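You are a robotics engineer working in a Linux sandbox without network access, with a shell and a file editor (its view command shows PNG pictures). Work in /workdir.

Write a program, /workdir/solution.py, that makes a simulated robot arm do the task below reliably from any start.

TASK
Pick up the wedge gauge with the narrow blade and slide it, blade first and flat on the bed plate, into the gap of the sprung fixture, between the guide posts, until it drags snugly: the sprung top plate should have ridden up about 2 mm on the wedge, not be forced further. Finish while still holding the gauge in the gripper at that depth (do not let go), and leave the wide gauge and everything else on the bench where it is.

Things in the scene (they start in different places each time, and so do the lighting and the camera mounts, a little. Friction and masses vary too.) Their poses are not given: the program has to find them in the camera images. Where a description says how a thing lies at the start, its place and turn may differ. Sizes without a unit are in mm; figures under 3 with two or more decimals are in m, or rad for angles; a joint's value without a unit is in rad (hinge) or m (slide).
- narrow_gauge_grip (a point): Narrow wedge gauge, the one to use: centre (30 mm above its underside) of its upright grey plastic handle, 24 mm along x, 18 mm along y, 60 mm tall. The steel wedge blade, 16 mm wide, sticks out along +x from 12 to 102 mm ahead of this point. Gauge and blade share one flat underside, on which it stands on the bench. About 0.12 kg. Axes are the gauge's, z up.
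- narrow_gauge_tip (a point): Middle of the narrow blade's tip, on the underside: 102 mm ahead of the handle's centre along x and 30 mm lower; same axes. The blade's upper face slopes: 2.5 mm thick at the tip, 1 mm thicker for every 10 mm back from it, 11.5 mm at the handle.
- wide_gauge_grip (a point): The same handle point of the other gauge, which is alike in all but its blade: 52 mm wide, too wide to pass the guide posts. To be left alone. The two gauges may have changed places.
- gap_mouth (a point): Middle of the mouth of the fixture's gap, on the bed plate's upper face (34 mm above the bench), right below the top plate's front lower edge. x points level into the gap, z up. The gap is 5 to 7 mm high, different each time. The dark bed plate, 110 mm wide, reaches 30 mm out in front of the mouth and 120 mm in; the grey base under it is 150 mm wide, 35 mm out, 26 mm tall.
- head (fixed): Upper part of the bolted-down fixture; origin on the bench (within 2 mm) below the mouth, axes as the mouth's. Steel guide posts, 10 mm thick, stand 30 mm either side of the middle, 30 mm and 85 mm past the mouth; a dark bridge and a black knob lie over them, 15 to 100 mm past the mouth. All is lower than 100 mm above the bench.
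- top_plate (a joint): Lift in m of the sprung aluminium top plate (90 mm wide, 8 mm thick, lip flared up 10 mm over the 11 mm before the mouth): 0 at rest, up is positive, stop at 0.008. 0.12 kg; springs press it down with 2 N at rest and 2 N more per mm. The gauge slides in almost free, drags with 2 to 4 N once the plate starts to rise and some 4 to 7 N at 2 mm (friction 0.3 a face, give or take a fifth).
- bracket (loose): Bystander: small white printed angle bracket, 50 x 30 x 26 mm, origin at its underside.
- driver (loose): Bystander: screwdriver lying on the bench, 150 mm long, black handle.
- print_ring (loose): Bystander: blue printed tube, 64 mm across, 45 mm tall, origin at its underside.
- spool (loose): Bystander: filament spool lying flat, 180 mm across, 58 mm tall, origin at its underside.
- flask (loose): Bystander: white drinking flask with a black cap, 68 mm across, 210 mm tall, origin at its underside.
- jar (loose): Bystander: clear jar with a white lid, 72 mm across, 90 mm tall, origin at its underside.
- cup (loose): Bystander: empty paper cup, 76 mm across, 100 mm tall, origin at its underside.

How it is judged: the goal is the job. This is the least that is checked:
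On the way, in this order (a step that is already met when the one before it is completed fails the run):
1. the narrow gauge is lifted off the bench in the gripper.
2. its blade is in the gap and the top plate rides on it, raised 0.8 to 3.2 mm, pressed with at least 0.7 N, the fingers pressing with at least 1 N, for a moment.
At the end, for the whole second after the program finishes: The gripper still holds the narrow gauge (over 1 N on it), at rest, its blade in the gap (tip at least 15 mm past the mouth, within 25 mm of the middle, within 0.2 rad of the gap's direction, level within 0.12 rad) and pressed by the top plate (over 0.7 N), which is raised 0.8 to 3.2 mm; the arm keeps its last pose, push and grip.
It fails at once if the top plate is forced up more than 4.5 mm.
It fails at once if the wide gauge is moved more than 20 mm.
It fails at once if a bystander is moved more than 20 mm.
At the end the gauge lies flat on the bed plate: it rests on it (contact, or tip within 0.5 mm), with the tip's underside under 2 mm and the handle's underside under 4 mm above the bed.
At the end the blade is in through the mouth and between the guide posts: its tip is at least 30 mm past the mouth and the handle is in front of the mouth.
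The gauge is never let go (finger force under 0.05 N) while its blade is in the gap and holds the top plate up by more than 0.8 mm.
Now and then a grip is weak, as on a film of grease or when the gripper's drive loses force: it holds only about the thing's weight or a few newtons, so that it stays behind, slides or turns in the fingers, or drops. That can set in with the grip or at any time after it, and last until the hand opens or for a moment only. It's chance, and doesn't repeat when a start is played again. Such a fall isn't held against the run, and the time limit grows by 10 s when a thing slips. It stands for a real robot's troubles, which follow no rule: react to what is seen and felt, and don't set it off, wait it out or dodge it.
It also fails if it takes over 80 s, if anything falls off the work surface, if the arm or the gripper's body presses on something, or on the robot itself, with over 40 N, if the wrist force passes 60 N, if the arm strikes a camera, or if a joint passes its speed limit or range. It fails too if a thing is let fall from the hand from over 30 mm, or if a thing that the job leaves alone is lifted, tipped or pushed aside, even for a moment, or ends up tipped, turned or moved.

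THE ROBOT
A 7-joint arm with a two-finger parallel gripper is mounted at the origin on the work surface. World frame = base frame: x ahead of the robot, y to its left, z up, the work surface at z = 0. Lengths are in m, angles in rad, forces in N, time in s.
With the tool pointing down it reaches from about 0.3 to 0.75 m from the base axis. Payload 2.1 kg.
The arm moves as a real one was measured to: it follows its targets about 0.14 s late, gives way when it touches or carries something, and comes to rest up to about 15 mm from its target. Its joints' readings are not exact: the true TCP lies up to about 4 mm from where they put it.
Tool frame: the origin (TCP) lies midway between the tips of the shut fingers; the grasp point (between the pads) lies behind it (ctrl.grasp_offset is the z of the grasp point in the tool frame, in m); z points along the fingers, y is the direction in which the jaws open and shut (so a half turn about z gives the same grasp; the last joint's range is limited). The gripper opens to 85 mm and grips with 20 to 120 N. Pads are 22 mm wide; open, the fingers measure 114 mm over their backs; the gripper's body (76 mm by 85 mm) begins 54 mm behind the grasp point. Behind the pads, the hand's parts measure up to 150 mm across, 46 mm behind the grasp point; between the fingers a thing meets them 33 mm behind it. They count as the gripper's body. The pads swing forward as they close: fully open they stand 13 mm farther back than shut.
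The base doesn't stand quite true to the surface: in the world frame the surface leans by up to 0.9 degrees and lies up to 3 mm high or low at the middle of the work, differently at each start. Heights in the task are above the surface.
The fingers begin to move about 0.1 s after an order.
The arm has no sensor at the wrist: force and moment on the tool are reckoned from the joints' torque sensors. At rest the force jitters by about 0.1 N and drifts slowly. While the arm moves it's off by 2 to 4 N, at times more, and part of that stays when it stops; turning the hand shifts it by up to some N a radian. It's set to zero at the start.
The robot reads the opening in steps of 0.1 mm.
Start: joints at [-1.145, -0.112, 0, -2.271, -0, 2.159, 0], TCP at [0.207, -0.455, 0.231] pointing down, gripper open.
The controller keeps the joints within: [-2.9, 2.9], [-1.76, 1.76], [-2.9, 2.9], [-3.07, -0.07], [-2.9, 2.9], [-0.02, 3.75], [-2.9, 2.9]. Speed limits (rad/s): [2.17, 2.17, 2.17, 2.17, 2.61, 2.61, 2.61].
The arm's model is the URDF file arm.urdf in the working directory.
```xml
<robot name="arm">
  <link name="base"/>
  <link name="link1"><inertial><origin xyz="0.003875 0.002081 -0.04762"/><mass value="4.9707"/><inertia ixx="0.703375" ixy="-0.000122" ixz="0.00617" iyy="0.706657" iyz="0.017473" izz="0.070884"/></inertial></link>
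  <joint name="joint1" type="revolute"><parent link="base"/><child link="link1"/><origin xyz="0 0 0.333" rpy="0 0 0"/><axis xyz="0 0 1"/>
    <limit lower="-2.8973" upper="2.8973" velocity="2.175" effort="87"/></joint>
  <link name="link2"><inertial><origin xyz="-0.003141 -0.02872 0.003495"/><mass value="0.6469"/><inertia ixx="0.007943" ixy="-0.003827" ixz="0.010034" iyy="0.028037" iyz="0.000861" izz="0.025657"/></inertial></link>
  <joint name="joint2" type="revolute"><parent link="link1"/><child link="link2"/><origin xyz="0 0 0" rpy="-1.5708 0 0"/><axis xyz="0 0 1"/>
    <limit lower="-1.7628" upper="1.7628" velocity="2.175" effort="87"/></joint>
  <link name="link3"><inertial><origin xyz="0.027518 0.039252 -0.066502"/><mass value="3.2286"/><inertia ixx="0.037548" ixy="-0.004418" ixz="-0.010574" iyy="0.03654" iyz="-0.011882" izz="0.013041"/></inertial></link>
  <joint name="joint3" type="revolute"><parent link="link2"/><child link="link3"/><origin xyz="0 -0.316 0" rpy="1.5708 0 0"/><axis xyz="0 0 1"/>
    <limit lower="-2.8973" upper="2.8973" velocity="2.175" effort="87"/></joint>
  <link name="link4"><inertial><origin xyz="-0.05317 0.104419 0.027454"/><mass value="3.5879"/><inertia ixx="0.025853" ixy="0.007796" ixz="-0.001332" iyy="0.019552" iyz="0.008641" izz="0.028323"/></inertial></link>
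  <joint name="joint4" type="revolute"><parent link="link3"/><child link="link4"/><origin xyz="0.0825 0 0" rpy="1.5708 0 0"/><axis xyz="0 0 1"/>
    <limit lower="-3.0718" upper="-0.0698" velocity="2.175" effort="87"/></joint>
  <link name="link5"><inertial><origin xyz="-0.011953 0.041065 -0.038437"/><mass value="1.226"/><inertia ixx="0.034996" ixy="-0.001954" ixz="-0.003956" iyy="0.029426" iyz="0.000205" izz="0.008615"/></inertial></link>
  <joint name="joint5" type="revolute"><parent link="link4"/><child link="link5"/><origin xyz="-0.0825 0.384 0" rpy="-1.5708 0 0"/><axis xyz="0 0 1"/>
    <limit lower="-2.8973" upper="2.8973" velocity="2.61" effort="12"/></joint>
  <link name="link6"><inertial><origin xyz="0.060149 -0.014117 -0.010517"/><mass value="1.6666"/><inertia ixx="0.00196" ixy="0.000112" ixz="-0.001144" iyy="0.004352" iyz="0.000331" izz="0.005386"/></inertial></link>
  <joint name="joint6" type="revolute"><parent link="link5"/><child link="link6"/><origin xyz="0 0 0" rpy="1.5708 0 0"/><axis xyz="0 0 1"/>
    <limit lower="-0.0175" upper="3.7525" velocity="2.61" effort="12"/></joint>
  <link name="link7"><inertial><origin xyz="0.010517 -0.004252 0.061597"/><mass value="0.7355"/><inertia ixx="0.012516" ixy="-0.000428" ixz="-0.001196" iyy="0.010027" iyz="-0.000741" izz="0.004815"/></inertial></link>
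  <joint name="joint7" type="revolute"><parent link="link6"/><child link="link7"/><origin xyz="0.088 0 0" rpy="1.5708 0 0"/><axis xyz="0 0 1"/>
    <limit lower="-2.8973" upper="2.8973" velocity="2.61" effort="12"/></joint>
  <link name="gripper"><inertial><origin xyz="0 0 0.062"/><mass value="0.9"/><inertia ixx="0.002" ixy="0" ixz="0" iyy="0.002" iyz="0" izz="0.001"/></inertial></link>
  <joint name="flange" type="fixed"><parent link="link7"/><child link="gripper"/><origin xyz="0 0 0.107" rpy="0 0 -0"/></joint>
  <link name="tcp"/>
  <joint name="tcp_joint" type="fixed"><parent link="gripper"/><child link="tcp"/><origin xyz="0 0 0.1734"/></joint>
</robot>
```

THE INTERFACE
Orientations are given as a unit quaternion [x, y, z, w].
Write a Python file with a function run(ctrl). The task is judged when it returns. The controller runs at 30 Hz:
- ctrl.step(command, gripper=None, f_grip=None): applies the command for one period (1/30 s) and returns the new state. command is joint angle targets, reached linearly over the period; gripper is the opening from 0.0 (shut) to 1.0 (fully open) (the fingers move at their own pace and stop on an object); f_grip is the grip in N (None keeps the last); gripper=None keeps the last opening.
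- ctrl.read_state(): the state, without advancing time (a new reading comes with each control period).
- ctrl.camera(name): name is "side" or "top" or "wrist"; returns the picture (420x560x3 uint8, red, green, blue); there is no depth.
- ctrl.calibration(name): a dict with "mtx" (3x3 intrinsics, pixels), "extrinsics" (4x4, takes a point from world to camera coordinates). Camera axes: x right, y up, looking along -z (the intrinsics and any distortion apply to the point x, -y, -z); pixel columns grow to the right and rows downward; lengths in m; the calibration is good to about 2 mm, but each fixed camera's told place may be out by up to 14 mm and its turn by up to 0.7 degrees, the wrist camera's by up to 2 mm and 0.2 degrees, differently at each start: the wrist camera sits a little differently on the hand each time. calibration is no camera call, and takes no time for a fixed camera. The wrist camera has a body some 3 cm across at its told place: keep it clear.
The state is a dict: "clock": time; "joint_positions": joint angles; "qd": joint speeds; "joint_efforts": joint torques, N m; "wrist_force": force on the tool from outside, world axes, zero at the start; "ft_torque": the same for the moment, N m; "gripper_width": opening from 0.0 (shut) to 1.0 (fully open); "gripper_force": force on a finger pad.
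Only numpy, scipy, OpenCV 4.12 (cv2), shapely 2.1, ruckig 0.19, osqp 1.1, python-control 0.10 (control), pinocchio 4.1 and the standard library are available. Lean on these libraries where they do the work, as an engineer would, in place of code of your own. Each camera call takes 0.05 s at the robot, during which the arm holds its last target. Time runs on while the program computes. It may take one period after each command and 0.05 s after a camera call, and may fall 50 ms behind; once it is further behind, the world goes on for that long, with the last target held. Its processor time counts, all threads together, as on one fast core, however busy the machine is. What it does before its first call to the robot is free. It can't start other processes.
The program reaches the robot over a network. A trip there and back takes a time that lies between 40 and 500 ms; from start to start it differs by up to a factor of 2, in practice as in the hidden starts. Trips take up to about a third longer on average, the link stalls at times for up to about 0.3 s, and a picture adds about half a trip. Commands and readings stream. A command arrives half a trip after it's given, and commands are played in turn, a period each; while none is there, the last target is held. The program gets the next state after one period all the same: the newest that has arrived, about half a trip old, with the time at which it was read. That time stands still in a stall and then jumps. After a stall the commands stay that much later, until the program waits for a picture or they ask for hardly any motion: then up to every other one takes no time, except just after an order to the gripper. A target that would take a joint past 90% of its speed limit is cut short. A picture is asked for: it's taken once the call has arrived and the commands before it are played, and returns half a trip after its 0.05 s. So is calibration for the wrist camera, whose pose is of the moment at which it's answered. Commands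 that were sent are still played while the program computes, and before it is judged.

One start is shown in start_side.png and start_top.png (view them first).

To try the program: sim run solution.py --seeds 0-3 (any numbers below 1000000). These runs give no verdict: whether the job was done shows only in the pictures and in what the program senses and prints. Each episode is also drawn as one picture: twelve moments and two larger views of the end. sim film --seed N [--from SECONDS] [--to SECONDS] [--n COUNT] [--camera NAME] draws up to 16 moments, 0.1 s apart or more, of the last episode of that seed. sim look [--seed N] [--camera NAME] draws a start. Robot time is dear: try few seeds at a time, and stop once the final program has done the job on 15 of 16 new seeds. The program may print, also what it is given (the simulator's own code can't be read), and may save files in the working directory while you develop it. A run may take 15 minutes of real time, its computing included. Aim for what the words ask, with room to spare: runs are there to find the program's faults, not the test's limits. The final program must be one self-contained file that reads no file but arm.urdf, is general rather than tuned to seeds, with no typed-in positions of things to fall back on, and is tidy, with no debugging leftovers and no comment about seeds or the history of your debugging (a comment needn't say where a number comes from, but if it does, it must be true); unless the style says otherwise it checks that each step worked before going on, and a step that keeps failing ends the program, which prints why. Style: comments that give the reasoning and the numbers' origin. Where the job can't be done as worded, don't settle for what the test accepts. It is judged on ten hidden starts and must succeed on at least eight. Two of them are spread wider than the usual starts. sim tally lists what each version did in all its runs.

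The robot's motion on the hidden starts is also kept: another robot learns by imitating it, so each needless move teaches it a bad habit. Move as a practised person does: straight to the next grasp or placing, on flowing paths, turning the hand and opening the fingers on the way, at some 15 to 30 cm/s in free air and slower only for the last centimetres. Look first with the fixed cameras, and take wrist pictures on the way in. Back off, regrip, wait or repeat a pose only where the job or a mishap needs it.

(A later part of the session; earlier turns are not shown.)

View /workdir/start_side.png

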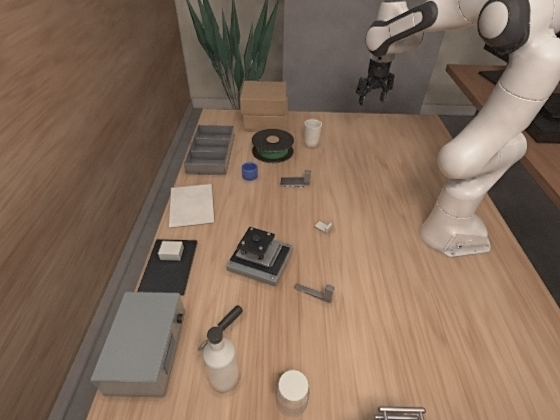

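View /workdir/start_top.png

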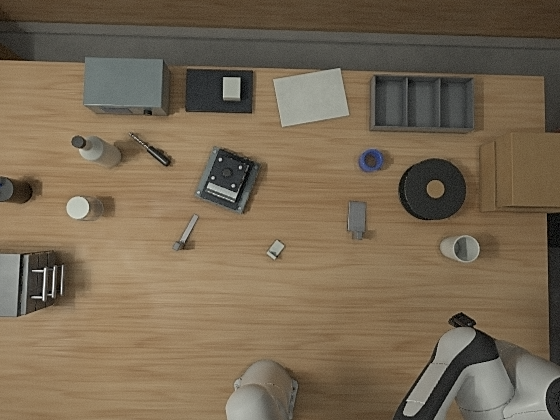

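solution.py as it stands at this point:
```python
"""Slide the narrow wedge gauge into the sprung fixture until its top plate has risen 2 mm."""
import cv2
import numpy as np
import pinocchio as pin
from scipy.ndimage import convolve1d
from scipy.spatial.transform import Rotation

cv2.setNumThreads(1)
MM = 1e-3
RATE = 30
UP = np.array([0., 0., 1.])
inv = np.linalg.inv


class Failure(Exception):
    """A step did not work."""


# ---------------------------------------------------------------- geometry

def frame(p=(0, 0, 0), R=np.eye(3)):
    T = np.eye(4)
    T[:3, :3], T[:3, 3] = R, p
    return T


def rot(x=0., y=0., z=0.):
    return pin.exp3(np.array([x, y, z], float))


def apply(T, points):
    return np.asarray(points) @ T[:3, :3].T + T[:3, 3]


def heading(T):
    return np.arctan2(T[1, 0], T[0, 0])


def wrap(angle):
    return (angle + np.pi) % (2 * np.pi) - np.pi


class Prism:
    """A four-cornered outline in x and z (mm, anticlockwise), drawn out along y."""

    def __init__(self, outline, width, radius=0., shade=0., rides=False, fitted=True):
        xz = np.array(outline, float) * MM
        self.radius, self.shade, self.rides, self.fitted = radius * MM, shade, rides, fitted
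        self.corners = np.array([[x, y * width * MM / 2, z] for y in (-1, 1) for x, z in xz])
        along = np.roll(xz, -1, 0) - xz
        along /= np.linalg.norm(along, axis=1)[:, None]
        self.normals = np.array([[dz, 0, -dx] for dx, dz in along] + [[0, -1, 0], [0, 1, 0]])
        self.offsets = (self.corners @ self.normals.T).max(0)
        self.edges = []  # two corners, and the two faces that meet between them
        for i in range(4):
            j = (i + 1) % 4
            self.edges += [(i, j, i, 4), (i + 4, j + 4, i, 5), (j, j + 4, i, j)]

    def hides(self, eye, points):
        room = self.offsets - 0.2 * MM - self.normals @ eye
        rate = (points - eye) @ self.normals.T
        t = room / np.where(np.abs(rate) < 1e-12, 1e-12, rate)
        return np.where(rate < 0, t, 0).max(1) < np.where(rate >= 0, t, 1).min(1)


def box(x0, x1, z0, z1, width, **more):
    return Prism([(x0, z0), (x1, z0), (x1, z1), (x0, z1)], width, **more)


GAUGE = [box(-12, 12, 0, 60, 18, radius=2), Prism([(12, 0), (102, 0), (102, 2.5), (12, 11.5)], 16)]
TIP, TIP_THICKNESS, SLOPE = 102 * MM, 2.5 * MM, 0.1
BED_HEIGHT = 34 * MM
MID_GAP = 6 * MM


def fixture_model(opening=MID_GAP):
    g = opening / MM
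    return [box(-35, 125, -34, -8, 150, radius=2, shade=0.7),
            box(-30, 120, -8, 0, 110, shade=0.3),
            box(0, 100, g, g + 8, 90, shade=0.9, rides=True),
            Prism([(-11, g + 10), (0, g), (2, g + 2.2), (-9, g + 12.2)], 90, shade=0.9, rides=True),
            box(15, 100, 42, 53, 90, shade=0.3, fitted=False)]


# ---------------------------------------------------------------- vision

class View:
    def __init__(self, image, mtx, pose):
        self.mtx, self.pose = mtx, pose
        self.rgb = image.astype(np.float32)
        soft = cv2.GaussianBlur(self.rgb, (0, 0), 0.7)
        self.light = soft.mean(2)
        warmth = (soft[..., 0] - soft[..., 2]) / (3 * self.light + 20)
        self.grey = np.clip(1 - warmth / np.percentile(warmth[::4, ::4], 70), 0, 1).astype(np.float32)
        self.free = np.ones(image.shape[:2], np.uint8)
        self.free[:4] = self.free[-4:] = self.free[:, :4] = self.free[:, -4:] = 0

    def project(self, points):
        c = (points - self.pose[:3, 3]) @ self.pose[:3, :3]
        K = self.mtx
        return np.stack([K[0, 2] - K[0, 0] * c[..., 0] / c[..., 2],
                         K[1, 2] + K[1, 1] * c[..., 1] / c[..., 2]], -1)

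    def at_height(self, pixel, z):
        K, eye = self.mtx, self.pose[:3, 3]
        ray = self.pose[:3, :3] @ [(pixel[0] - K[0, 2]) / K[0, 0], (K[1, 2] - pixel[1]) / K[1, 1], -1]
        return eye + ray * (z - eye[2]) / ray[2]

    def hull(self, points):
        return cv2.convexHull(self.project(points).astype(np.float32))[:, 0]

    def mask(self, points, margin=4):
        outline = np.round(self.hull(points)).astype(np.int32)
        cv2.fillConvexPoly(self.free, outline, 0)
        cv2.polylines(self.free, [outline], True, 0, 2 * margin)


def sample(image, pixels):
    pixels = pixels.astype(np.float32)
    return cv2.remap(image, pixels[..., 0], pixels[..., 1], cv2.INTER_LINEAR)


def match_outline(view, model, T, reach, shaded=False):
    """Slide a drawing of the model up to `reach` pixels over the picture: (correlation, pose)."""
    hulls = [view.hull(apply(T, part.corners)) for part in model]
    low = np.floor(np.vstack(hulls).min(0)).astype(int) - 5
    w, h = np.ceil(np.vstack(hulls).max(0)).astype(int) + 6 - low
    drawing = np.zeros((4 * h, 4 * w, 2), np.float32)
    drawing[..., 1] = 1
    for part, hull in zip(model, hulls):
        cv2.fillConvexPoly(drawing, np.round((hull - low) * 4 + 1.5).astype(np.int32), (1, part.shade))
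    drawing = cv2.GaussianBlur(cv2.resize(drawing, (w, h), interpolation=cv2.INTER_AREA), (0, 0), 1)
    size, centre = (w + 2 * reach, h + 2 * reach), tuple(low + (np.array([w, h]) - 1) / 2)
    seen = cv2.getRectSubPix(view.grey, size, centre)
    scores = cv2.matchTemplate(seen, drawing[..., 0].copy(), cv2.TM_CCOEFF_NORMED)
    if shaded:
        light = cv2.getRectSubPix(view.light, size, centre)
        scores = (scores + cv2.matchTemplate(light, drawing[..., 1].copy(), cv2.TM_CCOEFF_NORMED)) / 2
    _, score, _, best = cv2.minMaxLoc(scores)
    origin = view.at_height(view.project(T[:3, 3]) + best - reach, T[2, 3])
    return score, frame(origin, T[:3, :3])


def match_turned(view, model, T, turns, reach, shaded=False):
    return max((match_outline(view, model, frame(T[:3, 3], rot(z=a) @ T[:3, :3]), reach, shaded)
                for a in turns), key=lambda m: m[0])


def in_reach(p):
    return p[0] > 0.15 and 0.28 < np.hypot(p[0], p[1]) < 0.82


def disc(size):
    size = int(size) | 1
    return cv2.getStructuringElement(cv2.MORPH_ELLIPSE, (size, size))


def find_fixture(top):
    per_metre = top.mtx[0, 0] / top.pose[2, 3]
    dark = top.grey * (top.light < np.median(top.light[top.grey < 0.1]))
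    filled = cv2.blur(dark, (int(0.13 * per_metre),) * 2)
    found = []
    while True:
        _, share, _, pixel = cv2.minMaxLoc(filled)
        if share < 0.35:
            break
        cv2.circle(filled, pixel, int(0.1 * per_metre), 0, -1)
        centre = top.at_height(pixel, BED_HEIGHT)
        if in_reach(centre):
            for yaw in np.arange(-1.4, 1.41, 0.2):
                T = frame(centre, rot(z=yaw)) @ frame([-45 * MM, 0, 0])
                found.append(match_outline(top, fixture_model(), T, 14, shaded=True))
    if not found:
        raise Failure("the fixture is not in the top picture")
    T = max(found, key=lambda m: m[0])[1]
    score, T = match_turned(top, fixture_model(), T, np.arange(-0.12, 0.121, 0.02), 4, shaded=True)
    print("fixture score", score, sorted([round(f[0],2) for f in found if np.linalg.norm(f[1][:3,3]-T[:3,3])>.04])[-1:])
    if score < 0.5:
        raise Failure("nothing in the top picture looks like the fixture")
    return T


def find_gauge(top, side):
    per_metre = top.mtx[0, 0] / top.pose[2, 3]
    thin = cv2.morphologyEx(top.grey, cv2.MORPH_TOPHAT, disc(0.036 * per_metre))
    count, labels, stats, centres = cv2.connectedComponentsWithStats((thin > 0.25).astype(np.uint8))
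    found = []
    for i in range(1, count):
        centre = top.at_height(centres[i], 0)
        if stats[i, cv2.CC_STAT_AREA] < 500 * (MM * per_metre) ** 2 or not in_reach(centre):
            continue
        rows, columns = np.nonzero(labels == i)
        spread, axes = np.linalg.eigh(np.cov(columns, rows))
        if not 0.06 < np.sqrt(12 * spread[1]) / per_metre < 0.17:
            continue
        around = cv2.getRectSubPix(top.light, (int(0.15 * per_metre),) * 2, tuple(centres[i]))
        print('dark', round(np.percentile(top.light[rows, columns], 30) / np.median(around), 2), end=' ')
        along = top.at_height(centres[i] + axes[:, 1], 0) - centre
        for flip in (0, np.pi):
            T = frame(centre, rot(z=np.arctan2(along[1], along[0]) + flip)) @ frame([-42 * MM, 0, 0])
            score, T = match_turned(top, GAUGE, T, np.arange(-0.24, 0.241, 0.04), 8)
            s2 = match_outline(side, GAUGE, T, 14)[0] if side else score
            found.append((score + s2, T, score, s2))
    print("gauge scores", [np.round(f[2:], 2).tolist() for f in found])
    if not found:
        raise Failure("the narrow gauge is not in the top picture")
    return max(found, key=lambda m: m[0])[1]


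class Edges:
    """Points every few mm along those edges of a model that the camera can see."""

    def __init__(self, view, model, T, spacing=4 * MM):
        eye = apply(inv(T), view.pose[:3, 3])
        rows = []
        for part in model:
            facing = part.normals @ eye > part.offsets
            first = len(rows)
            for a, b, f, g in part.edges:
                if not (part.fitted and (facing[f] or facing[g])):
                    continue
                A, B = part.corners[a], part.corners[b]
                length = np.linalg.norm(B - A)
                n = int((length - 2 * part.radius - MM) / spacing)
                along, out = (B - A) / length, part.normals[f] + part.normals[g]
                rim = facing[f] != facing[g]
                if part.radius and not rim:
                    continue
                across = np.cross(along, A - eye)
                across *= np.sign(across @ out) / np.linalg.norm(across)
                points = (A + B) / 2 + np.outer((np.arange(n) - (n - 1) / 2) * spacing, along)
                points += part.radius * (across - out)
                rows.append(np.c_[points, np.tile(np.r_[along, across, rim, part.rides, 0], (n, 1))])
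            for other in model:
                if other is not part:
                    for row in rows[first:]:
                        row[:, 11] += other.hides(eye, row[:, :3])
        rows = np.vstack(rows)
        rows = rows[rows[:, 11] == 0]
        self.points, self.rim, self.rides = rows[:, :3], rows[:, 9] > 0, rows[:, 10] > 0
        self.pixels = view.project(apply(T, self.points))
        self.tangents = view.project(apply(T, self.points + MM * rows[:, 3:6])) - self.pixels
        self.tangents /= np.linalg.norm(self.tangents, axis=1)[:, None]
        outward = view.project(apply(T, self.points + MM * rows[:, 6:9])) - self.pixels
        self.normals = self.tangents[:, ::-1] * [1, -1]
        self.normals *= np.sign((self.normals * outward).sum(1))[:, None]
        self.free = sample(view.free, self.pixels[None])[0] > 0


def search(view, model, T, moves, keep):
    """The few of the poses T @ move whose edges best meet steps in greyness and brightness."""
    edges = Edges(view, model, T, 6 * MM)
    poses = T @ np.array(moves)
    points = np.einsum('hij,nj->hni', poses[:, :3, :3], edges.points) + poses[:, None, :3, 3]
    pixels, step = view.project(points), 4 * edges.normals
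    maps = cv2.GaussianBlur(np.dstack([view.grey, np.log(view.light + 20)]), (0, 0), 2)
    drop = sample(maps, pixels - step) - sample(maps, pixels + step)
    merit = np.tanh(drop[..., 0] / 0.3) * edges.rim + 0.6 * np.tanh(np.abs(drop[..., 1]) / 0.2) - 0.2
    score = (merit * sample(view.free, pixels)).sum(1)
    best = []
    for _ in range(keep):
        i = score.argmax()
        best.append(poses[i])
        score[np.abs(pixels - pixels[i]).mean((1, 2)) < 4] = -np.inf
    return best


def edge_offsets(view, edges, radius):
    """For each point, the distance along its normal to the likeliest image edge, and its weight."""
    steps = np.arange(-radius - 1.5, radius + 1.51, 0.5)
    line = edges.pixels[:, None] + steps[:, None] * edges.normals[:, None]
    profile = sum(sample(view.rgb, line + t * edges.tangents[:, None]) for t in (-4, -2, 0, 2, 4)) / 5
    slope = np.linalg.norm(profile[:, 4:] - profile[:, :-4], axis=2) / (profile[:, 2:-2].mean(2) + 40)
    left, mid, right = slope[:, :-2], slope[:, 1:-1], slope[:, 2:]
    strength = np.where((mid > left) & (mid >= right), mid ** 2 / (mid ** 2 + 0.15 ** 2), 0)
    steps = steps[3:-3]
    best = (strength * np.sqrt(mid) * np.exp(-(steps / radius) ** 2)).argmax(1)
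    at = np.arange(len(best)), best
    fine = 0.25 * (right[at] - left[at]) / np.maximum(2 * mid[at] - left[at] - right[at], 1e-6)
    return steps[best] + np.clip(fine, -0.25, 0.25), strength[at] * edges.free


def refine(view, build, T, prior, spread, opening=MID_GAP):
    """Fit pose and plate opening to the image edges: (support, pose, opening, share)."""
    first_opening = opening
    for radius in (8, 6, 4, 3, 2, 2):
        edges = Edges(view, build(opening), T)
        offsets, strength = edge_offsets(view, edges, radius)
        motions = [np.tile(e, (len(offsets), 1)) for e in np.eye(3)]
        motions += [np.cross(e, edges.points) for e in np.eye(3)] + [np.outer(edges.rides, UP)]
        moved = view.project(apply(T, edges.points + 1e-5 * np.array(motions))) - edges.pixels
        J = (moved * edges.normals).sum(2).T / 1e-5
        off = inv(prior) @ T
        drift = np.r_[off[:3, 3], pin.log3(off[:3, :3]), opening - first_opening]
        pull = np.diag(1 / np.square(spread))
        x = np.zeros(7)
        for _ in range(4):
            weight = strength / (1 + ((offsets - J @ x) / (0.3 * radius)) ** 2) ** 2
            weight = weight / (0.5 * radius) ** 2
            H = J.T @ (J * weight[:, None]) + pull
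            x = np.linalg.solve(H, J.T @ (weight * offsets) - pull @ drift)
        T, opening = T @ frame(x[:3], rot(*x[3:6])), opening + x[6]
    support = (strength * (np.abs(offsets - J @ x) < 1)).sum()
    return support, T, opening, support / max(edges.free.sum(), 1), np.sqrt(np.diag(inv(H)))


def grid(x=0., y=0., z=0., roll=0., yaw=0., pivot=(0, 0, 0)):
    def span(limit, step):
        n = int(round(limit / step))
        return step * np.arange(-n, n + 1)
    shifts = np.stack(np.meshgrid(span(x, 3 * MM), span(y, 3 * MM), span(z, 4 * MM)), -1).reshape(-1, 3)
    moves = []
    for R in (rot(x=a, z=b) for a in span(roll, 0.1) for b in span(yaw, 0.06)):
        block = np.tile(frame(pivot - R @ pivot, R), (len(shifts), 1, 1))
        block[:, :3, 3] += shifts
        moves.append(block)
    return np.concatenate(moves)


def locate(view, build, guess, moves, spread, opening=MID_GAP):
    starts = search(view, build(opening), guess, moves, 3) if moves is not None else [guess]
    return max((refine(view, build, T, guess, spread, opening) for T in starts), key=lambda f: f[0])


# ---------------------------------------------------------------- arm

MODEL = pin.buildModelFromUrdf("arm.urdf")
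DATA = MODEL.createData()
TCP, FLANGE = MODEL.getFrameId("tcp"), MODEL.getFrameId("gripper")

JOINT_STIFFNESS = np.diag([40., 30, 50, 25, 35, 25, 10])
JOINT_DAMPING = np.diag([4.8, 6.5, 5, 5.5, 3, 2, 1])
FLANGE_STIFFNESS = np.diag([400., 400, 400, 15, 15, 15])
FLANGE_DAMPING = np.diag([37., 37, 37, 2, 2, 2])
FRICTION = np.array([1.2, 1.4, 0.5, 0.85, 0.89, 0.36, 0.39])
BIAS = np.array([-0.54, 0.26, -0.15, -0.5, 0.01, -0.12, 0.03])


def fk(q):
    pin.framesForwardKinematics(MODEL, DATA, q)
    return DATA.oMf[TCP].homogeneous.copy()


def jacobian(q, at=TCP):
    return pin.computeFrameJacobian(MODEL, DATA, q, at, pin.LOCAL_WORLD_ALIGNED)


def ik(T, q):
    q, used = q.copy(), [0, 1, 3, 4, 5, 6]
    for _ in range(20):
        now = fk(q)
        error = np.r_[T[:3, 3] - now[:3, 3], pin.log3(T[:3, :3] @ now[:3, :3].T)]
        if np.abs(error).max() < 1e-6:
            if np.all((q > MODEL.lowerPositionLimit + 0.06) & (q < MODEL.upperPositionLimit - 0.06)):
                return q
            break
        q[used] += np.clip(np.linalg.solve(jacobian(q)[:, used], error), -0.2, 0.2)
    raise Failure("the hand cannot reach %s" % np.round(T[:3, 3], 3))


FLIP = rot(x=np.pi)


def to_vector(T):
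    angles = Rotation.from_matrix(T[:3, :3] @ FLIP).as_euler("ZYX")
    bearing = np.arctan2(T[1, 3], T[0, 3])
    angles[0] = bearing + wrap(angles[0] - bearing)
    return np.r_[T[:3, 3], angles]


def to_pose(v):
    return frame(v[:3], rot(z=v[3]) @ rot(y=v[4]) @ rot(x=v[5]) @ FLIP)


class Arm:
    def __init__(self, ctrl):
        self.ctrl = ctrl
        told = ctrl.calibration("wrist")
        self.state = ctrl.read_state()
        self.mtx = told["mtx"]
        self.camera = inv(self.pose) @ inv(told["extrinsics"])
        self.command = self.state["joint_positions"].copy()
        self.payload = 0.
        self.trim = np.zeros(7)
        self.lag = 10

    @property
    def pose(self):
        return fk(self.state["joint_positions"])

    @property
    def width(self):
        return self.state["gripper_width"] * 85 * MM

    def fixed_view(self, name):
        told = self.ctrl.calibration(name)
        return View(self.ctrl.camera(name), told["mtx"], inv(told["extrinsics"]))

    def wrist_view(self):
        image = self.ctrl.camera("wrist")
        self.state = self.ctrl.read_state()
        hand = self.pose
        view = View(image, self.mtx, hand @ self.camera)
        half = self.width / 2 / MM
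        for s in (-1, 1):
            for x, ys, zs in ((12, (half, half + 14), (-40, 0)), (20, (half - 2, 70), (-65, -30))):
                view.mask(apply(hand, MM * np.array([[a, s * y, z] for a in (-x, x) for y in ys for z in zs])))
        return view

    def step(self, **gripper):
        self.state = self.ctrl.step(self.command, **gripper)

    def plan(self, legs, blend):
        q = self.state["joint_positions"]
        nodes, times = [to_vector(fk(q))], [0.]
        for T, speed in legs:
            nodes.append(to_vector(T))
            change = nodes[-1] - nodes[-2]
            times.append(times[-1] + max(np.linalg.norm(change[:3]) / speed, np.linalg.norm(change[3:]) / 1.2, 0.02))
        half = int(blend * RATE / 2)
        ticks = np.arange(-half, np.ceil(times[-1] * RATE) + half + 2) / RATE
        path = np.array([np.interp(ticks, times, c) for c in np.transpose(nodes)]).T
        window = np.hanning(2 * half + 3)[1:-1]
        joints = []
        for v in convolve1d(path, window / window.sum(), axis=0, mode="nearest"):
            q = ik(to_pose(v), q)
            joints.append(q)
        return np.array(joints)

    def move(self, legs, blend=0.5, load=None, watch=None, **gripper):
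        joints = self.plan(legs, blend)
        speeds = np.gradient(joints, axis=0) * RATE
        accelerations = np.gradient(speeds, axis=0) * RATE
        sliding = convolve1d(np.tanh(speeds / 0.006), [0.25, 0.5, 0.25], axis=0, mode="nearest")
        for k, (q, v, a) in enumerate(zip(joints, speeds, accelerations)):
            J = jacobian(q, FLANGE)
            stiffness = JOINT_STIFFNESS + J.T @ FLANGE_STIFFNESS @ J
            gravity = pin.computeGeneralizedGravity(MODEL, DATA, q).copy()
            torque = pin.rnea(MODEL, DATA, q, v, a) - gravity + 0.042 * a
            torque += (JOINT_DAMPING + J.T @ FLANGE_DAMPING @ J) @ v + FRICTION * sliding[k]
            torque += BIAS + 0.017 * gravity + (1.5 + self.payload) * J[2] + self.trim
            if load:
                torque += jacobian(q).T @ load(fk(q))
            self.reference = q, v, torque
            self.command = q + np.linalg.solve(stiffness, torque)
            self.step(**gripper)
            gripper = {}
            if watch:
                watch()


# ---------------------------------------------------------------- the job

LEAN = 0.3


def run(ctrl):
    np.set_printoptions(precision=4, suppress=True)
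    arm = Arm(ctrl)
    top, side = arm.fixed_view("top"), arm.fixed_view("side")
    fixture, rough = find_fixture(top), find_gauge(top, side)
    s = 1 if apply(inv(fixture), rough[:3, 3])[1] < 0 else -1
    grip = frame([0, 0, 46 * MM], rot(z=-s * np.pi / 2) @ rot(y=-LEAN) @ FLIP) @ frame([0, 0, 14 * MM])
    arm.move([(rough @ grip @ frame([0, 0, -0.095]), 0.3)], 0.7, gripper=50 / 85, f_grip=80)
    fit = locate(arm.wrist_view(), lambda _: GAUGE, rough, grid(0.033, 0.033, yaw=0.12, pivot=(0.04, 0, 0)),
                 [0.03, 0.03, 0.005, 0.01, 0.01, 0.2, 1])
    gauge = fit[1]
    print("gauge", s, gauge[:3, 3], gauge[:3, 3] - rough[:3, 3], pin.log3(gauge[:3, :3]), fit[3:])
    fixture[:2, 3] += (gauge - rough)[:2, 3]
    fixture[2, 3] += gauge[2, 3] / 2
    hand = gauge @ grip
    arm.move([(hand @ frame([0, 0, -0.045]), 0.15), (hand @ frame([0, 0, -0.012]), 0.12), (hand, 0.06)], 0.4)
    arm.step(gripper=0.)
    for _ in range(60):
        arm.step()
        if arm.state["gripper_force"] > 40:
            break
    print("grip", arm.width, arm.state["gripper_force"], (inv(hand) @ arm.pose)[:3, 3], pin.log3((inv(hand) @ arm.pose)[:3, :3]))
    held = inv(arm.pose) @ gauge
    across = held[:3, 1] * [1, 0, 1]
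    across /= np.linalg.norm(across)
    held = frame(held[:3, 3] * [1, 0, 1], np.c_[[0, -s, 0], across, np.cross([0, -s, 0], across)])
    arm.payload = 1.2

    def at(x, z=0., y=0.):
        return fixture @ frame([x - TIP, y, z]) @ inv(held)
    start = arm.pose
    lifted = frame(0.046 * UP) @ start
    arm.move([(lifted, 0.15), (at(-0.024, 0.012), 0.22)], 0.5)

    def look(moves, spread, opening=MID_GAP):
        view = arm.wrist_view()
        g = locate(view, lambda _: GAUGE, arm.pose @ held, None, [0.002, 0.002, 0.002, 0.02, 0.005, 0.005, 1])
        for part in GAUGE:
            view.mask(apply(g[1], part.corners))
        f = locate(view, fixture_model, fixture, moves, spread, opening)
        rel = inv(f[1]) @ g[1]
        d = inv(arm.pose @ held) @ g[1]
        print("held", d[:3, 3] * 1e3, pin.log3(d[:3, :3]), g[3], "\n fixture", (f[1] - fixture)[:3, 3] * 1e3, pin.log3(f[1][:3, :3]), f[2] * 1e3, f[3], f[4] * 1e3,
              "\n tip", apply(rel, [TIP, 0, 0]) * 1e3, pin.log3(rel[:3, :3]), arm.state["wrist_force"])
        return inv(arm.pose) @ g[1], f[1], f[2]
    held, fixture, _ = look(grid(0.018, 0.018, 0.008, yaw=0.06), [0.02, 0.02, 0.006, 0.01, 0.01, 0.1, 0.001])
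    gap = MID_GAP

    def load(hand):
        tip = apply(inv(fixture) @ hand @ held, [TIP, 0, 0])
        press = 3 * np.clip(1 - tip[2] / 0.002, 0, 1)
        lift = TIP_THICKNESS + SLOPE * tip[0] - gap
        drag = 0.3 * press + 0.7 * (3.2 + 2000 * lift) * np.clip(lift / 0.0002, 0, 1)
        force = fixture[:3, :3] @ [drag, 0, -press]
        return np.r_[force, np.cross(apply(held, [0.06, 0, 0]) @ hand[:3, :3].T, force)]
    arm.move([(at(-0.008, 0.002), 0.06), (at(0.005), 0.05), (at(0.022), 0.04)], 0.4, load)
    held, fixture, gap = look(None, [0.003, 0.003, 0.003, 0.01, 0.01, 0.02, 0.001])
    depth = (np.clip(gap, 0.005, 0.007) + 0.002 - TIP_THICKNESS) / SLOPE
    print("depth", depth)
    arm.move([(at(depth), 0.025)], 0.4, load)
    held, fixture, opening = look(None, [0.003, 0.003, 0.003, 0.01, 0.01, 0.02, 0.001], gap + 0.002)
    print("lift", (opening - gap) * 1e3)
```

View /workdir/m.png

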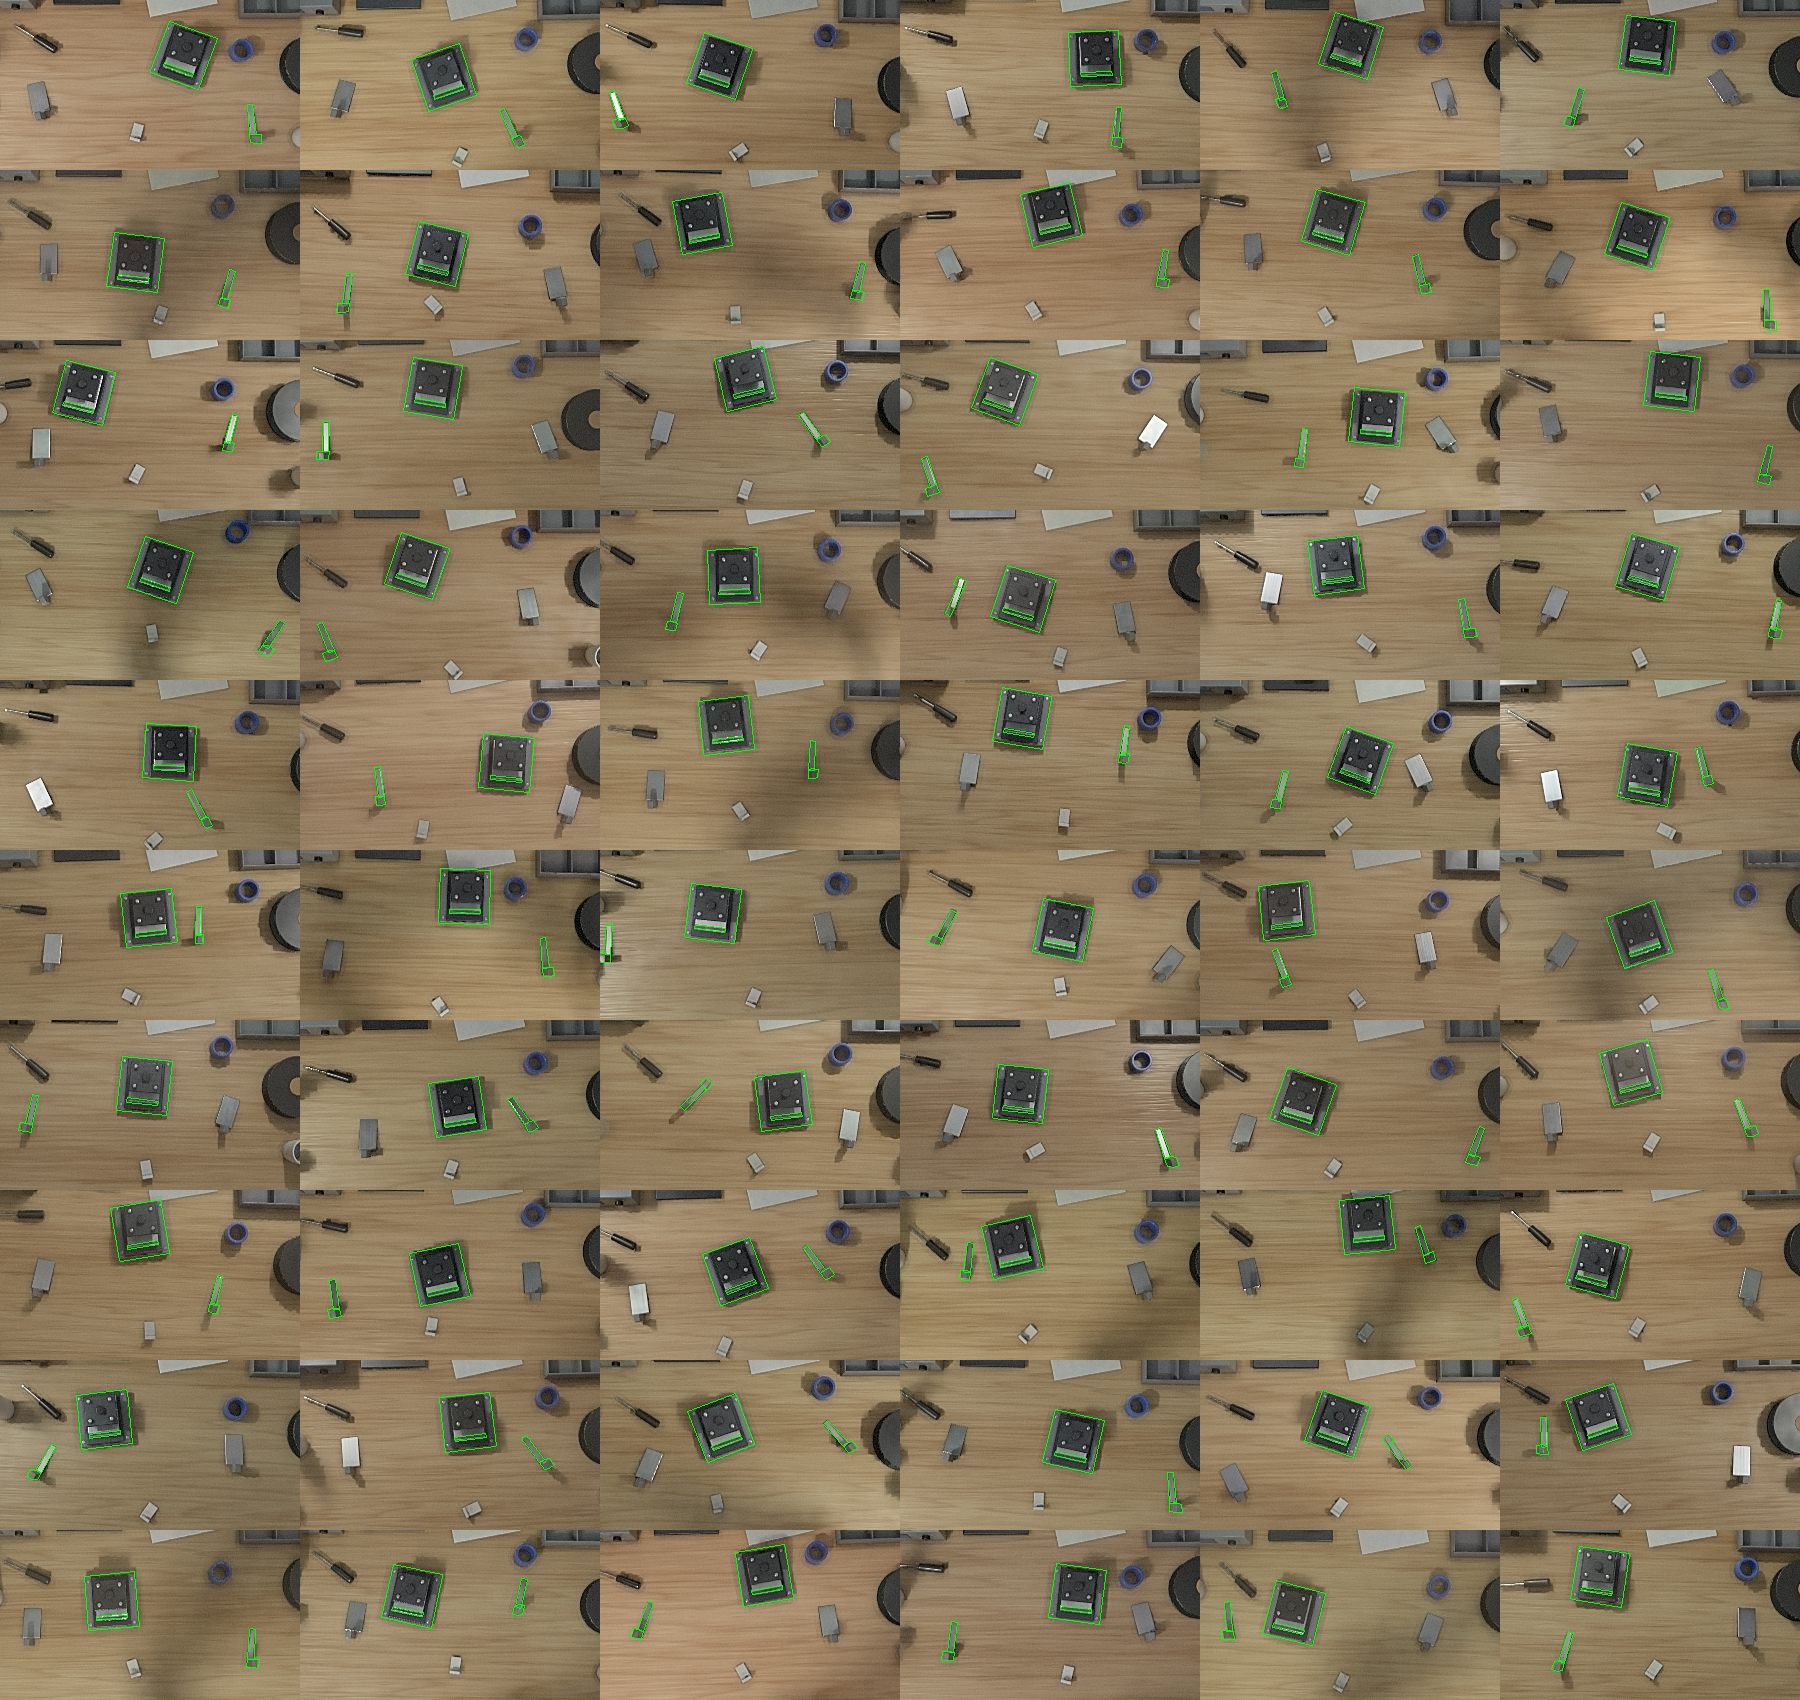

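```bash
cd /workdir; python3 - <<'E'
s=open('solution.py').read()
a=s.index("        around = cv2.getRect");b=s.index("        along = top.at_height(centres")
s=s[:a]+s[b:]
open('solution.py','w').write(s)
E
cat > hook.py <<'E'

import pickle as _pk, os as _os, traceback as _tb
_run, _locate, _step, _vinit = run, locate, Arm.step, View.__init__
_L=dict(steps=[],fits=[],views=[])
def _vi(s,image,mtx,pose):
    _vinit(s,image,mtx,pose); s.k=len(_L['views']); _L['views'].append((image,mtx,pose,len(_L['steps'])))
View.__init__=_vi
def locate(view,build,guess,moves,spread,*a,**k):
    r=_locate(view,build,guess,moves,spread,*a,**k)
    _L['fits'].append(dict(view=view.k,free=np.packbits(view.free),fixture=build is fixture_model,guess=guess.copy(),moves=None if moves is None else moves.astype(np.float32),spread=spread,a=a,r=tuple(np.copy(x) for x in r)))
    return r
def _st(s,**g):
    _step(s,**g); _L['steps'].append((s.command.copy(),dict(s.state),getattr(s,'reference',None)))
Arm.step=_st
def run(ctrl):
    np.set_printoptions(precision=4,suppress=True,linewidth=200)
    try: _run(ctrl)
    except Exception: print(_tb.format_exc())
    import zlib
    n='d/r_%08x.pkl'%zlib.crc32(_L['views'][0][1].tobytes()+_L['views'][0][2].tobytes()); _pk.dump(_L,open(n,'wb')); print('LOG',n)
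E
cat > go.sh <<'E'
cat solution.py hook.py $2 > dev.py; sim run dev.py --seeds $1 > last.txt; cat last.txt
awk '/^seed [0-9]+:/{s=$2; sub(":","",s)} /LOG/{print "mv "$2" d/s"s".pkl"}' last.txt | sh
E
cat > show.py <<'E'
import sys,pickle
from solution import *
def load(s): return pickle.load(open(f'd/s{s}.pkl','rb'))
def view(L,f):
    v=View(*L['views'][f['view']][:3]);v.free=np.unpackbits(f['free']).reshape(420,560);return v
def draw(im,v,model,T,z,col):
    e=Edges(v,model,T,2*MM)
    for u in e.pixels[e.free]: cv2.circle(im,tuple(np.round((u+.5)*z-.5).astype(int)),1 if z>1.2 else 0,col,-1)
def pics(s,z):
    L=load(s);I={}
    for k,x in enumerate(L['views']):
        if x[2][2,3]<.6: I[k]=cv2.resize(x[0][...,::-1],None,fx=z,fy=z,interpolation=cv2.INTER_CUBIC)
    for f in L['fits']:
        v=view(L,f);draw(I[f['view']],v,fixture_model(float(f['r'][2])) if f['fixture'] else GAUGE,f['r'][1],z,(0,255,0) if f['fixture'] else (255,255,0))
    return list(I.values())
if __name__=='__main__':
    z=float(sys.argv[1]);n=int(sys.argv[2]);I=sum((pics(s,z) for s in sys.argv[3:]),[]);I+=[I[0]*0]*(-len(I)%n)
    cv2.imwrite('m.png',np.vstack([np.hstack(I[i:i+n]) for i in range(0,len(I),n)]))
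E
cat > tr.py <<'E'
from show import *
import matplotlib;matplotlib.use('Agg');import matplotlib.pyplot as P
S=sys.argv[1:];f,A=P.subplots(6,len(S),figsize=(19,15),sharex='col',squeeze=False)
for s,a in zip(S,A.T):
    L=load(s);st=L['steps'];Qr=np.array([x[2][0] for x in st]);Qm=np.array([x[1]['joint_positions'] for x in st])
    lag=min(range(2,25),key=lambda d:np.abs(Qm[d:d+50]-Qr[:50]).sum());print('lag',lag)
    ends=sorted(set([0]+[v[3] for v in L['views']]+[len(st)]));Qd=Qr.copy()
    for i,j in zip(ends,ends[1:]): Qd[i:j]=Qr[np.clip(np.arange(i,j)-lag,i,j)]
    Tr=np.array([fk(q) for q in Qd]);Tm=np.array([fk(q) for q in Qm])
    a[0].plot(Tr[:,:3,3],'--');a[0].set_prop_cycle(None);a[0].plot(Tm[:,:3,3]);a[1].plot((Tm-Tr)[:,:3,3]*1e3);a[1].set_ylim(-10,10)
    a[2].plot([pin.log3(m[:3,:3]@r[:3,:3].T) for m,r in zip(Tm,Tr)]);a[2].set_ylim(-.03,.03)
    a[3].plot(Qm-Qd);a[3].set_ylim(-.02,.02);a[3].legend(range(1,8),ncol=7);a[4].plot([x[1]['wrist_force'] for x in st]);a[5].plot([[x[1]['gripper_force'],x[1]['gripper_width']*85] for x in st])
    for x in a:
        x.grid()
        for e in ends:x.axvline(e,c='k',lw=.5)
P.tight_layout();P.savefig('m2.png')
E
sh go.sh 0,2 || true; ls d
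```

```text
seed 0: ran (15.75 s, 0.72 s of it while the program computed)
  peaks (forces smoothed over 0.04 s; joint_speed as a share of its limit): {'wrist_N': 9.38, 'joint_speed': 0.69}
  printed:
    fixture score 0.8916295766830444 [0.73]
    gauge scores [[0.86, 0.7], [0.83, 0.6], [0.34, 0.45], [0.44, 0.5], [0.88, 0.34], [0.95, 0.76], [0.45, 0.22], [0.27, 0.18]]
    gauge 1 [ 0.3989 -0.3326  0.0001] [-0.0064 -0.0004  0.0001] [0.0017 0.0024 0.0557] (np.float64(0.699410039728338), array([0.0002, 0.0008, 0.0011, 0.0077, 0.0067, 0.0063, 1.    ]))
    grip 0.022549882903981265 75.4044771194458 [-0.0002 -0.     -0.0002] [ 0.0009 -0.0001 -0.0002]
    held [ 0.2581 -0.6576  0.7766] [-0.0007  0.0003  0.0019] 0.6754652135512408 
     fixture [-9.0498  0.2937 -0.3429] [-0.0004  0.0014 -0.3407] 5.932501998233211 0.43479347229003906 [0.3272 0.3489 0.6717 3.9767 7.2523 3.1064 0.3407] 
     tip [-14.0878   4.5257  13.0072] [ 0.0019 -0.0022 -0.0368] [ 1.5484 -2.454  -2.78  ]
    held [-0.0114 -1.0138  0.8856] [-0.0022 -0.0002 -0.0003] 0.5462745758424322 
     fixture [ 1.0882 -0.3471 -0.5262] [ 0.0071  0.0036 -0.3356] 6.278522077943494 0.45349705683720576 [0.2809 0.352  0.9501 4.9291 7.045  3.566  0.3513] 
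     tip [21.6049 -1.1236  3.0133] [-0.0081 -0.0062 -0.0058] [ 0.2101 -1.5368 -0.338 ]
    depth 0.05778522077943493
    held [-0.2518 -0.3326  0.0783] [-0.0016  0.0006  0.0003] 0.30106749017554596 
     fixture [1.8158 1.0275 3.1028] [ 0.0144  0.0015 -0.3338] 7.4184332126882175 0.7524092083885556 [0.1394 0.3609 1.0454 6.0624 5.7466 2.7365 0.2538] 
     tip [56.594  -1.7347  0.168 ] [-0.0088 -0.001  -0.0015] [-4.2297 -0.5008  1.087 ]
    lift 1.1399111347447235
    LOG d/r_afd7bfb5.pkl
seed 2: ran (16.01 s, 0.78 s of it while the program computed)
  peaks (forces smoothed over 0.04 s; joint_speed as a share of its limit): {'wrist_N': 6.2, 'joint_speed': 0.39}
  printed:
    fixture score 0.9215108156204224 [0.78]
    gauge scores [[0.72, 0.54], [0.73, 0.55], [0.4, 0.44], [0.43, 0.59], [0.85, 0.39], [0.91, 0.89], [0.48, 0.27], [0.3, 0.22]]
    gauge -1 [ 0.4311  0.3532 -0.0018] [-0.0216 -0.0054 -0.0018] [ 0.0055 -0.003   0.4007] (np.float64(0.7948884018906602), array([0.0003, 0.001 , 0.0015, 0.0082, 0.0064, 0.0064, 1.    ]))
    grip 0.0227847775175644 78.24098467826843 [-0.0012  0.0013 -0.0014] [-0.0012  0.0004  0.0009]
    held [0.7682 0.313  0.9203] [-0.0102  0.0013 -0.0024] 0.6526689126457966 
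     fixture [ 0.2971 -0.0862  0.334 ] [ 0.0001  0.0002 -0.2763] 6.0 0.31442565106331033 [ 2.6302 20.      3.9349  9.9488  9.5647  8.9963  1.    ] 
     tip [-21.7184  -1.7006  11.9783] [-0.011  0.002 -0.007] [-1.6516  1.4476 -1.3179]
    held [ 0.26   -0.9706  1.1379] [-0.0099  0.0018 -0.0021] 0.5671165024024852 
     fixture [ 2.2054 -0.3632 -1.5712] [ 0.0006 -0.003  -0.2882] 5.351384654898408 0.3793589712559492 [0.8125 0.8904 1.7605 9.0912 8.0925 5.5796 0.5995] 
     tip [20.3565 -3.4472 -1.6069] [-0.0149  0.0088  0.0092] [-0.6167  0.3203  0.1706]
    depth 0.04851384654898408
    held [-0.156  -0.4314  0.1562] [-0.0047  0.0007 -0.0011] 0.4472685827725176 
     fixture [ 0.9482 -0.0925 -0.655 ] [ 0.0005 -0.0036 -0.2856] 7.054239771219989 0.24421974817911785 [0.5681 0.8084 1.6828 9.0394 7.8942 6.4743 0.6309] 
     tip [47.2642 -3.2106 -0.2191] [-0.006   0.0052 -0.0105] [-6.3913  1.7992  0.9513]
    lift 1.7028551163215813
    LOG d/r_21d3cd52.pkl
seed 0 drawn, picture: /workdir/pics/film_4_0.png
seed 2 drawn, picture: /workdir/pics/film_4_2.png
2 run
p0_0.pkl
p1.pkl
s0.pkl
s2.pkl
```

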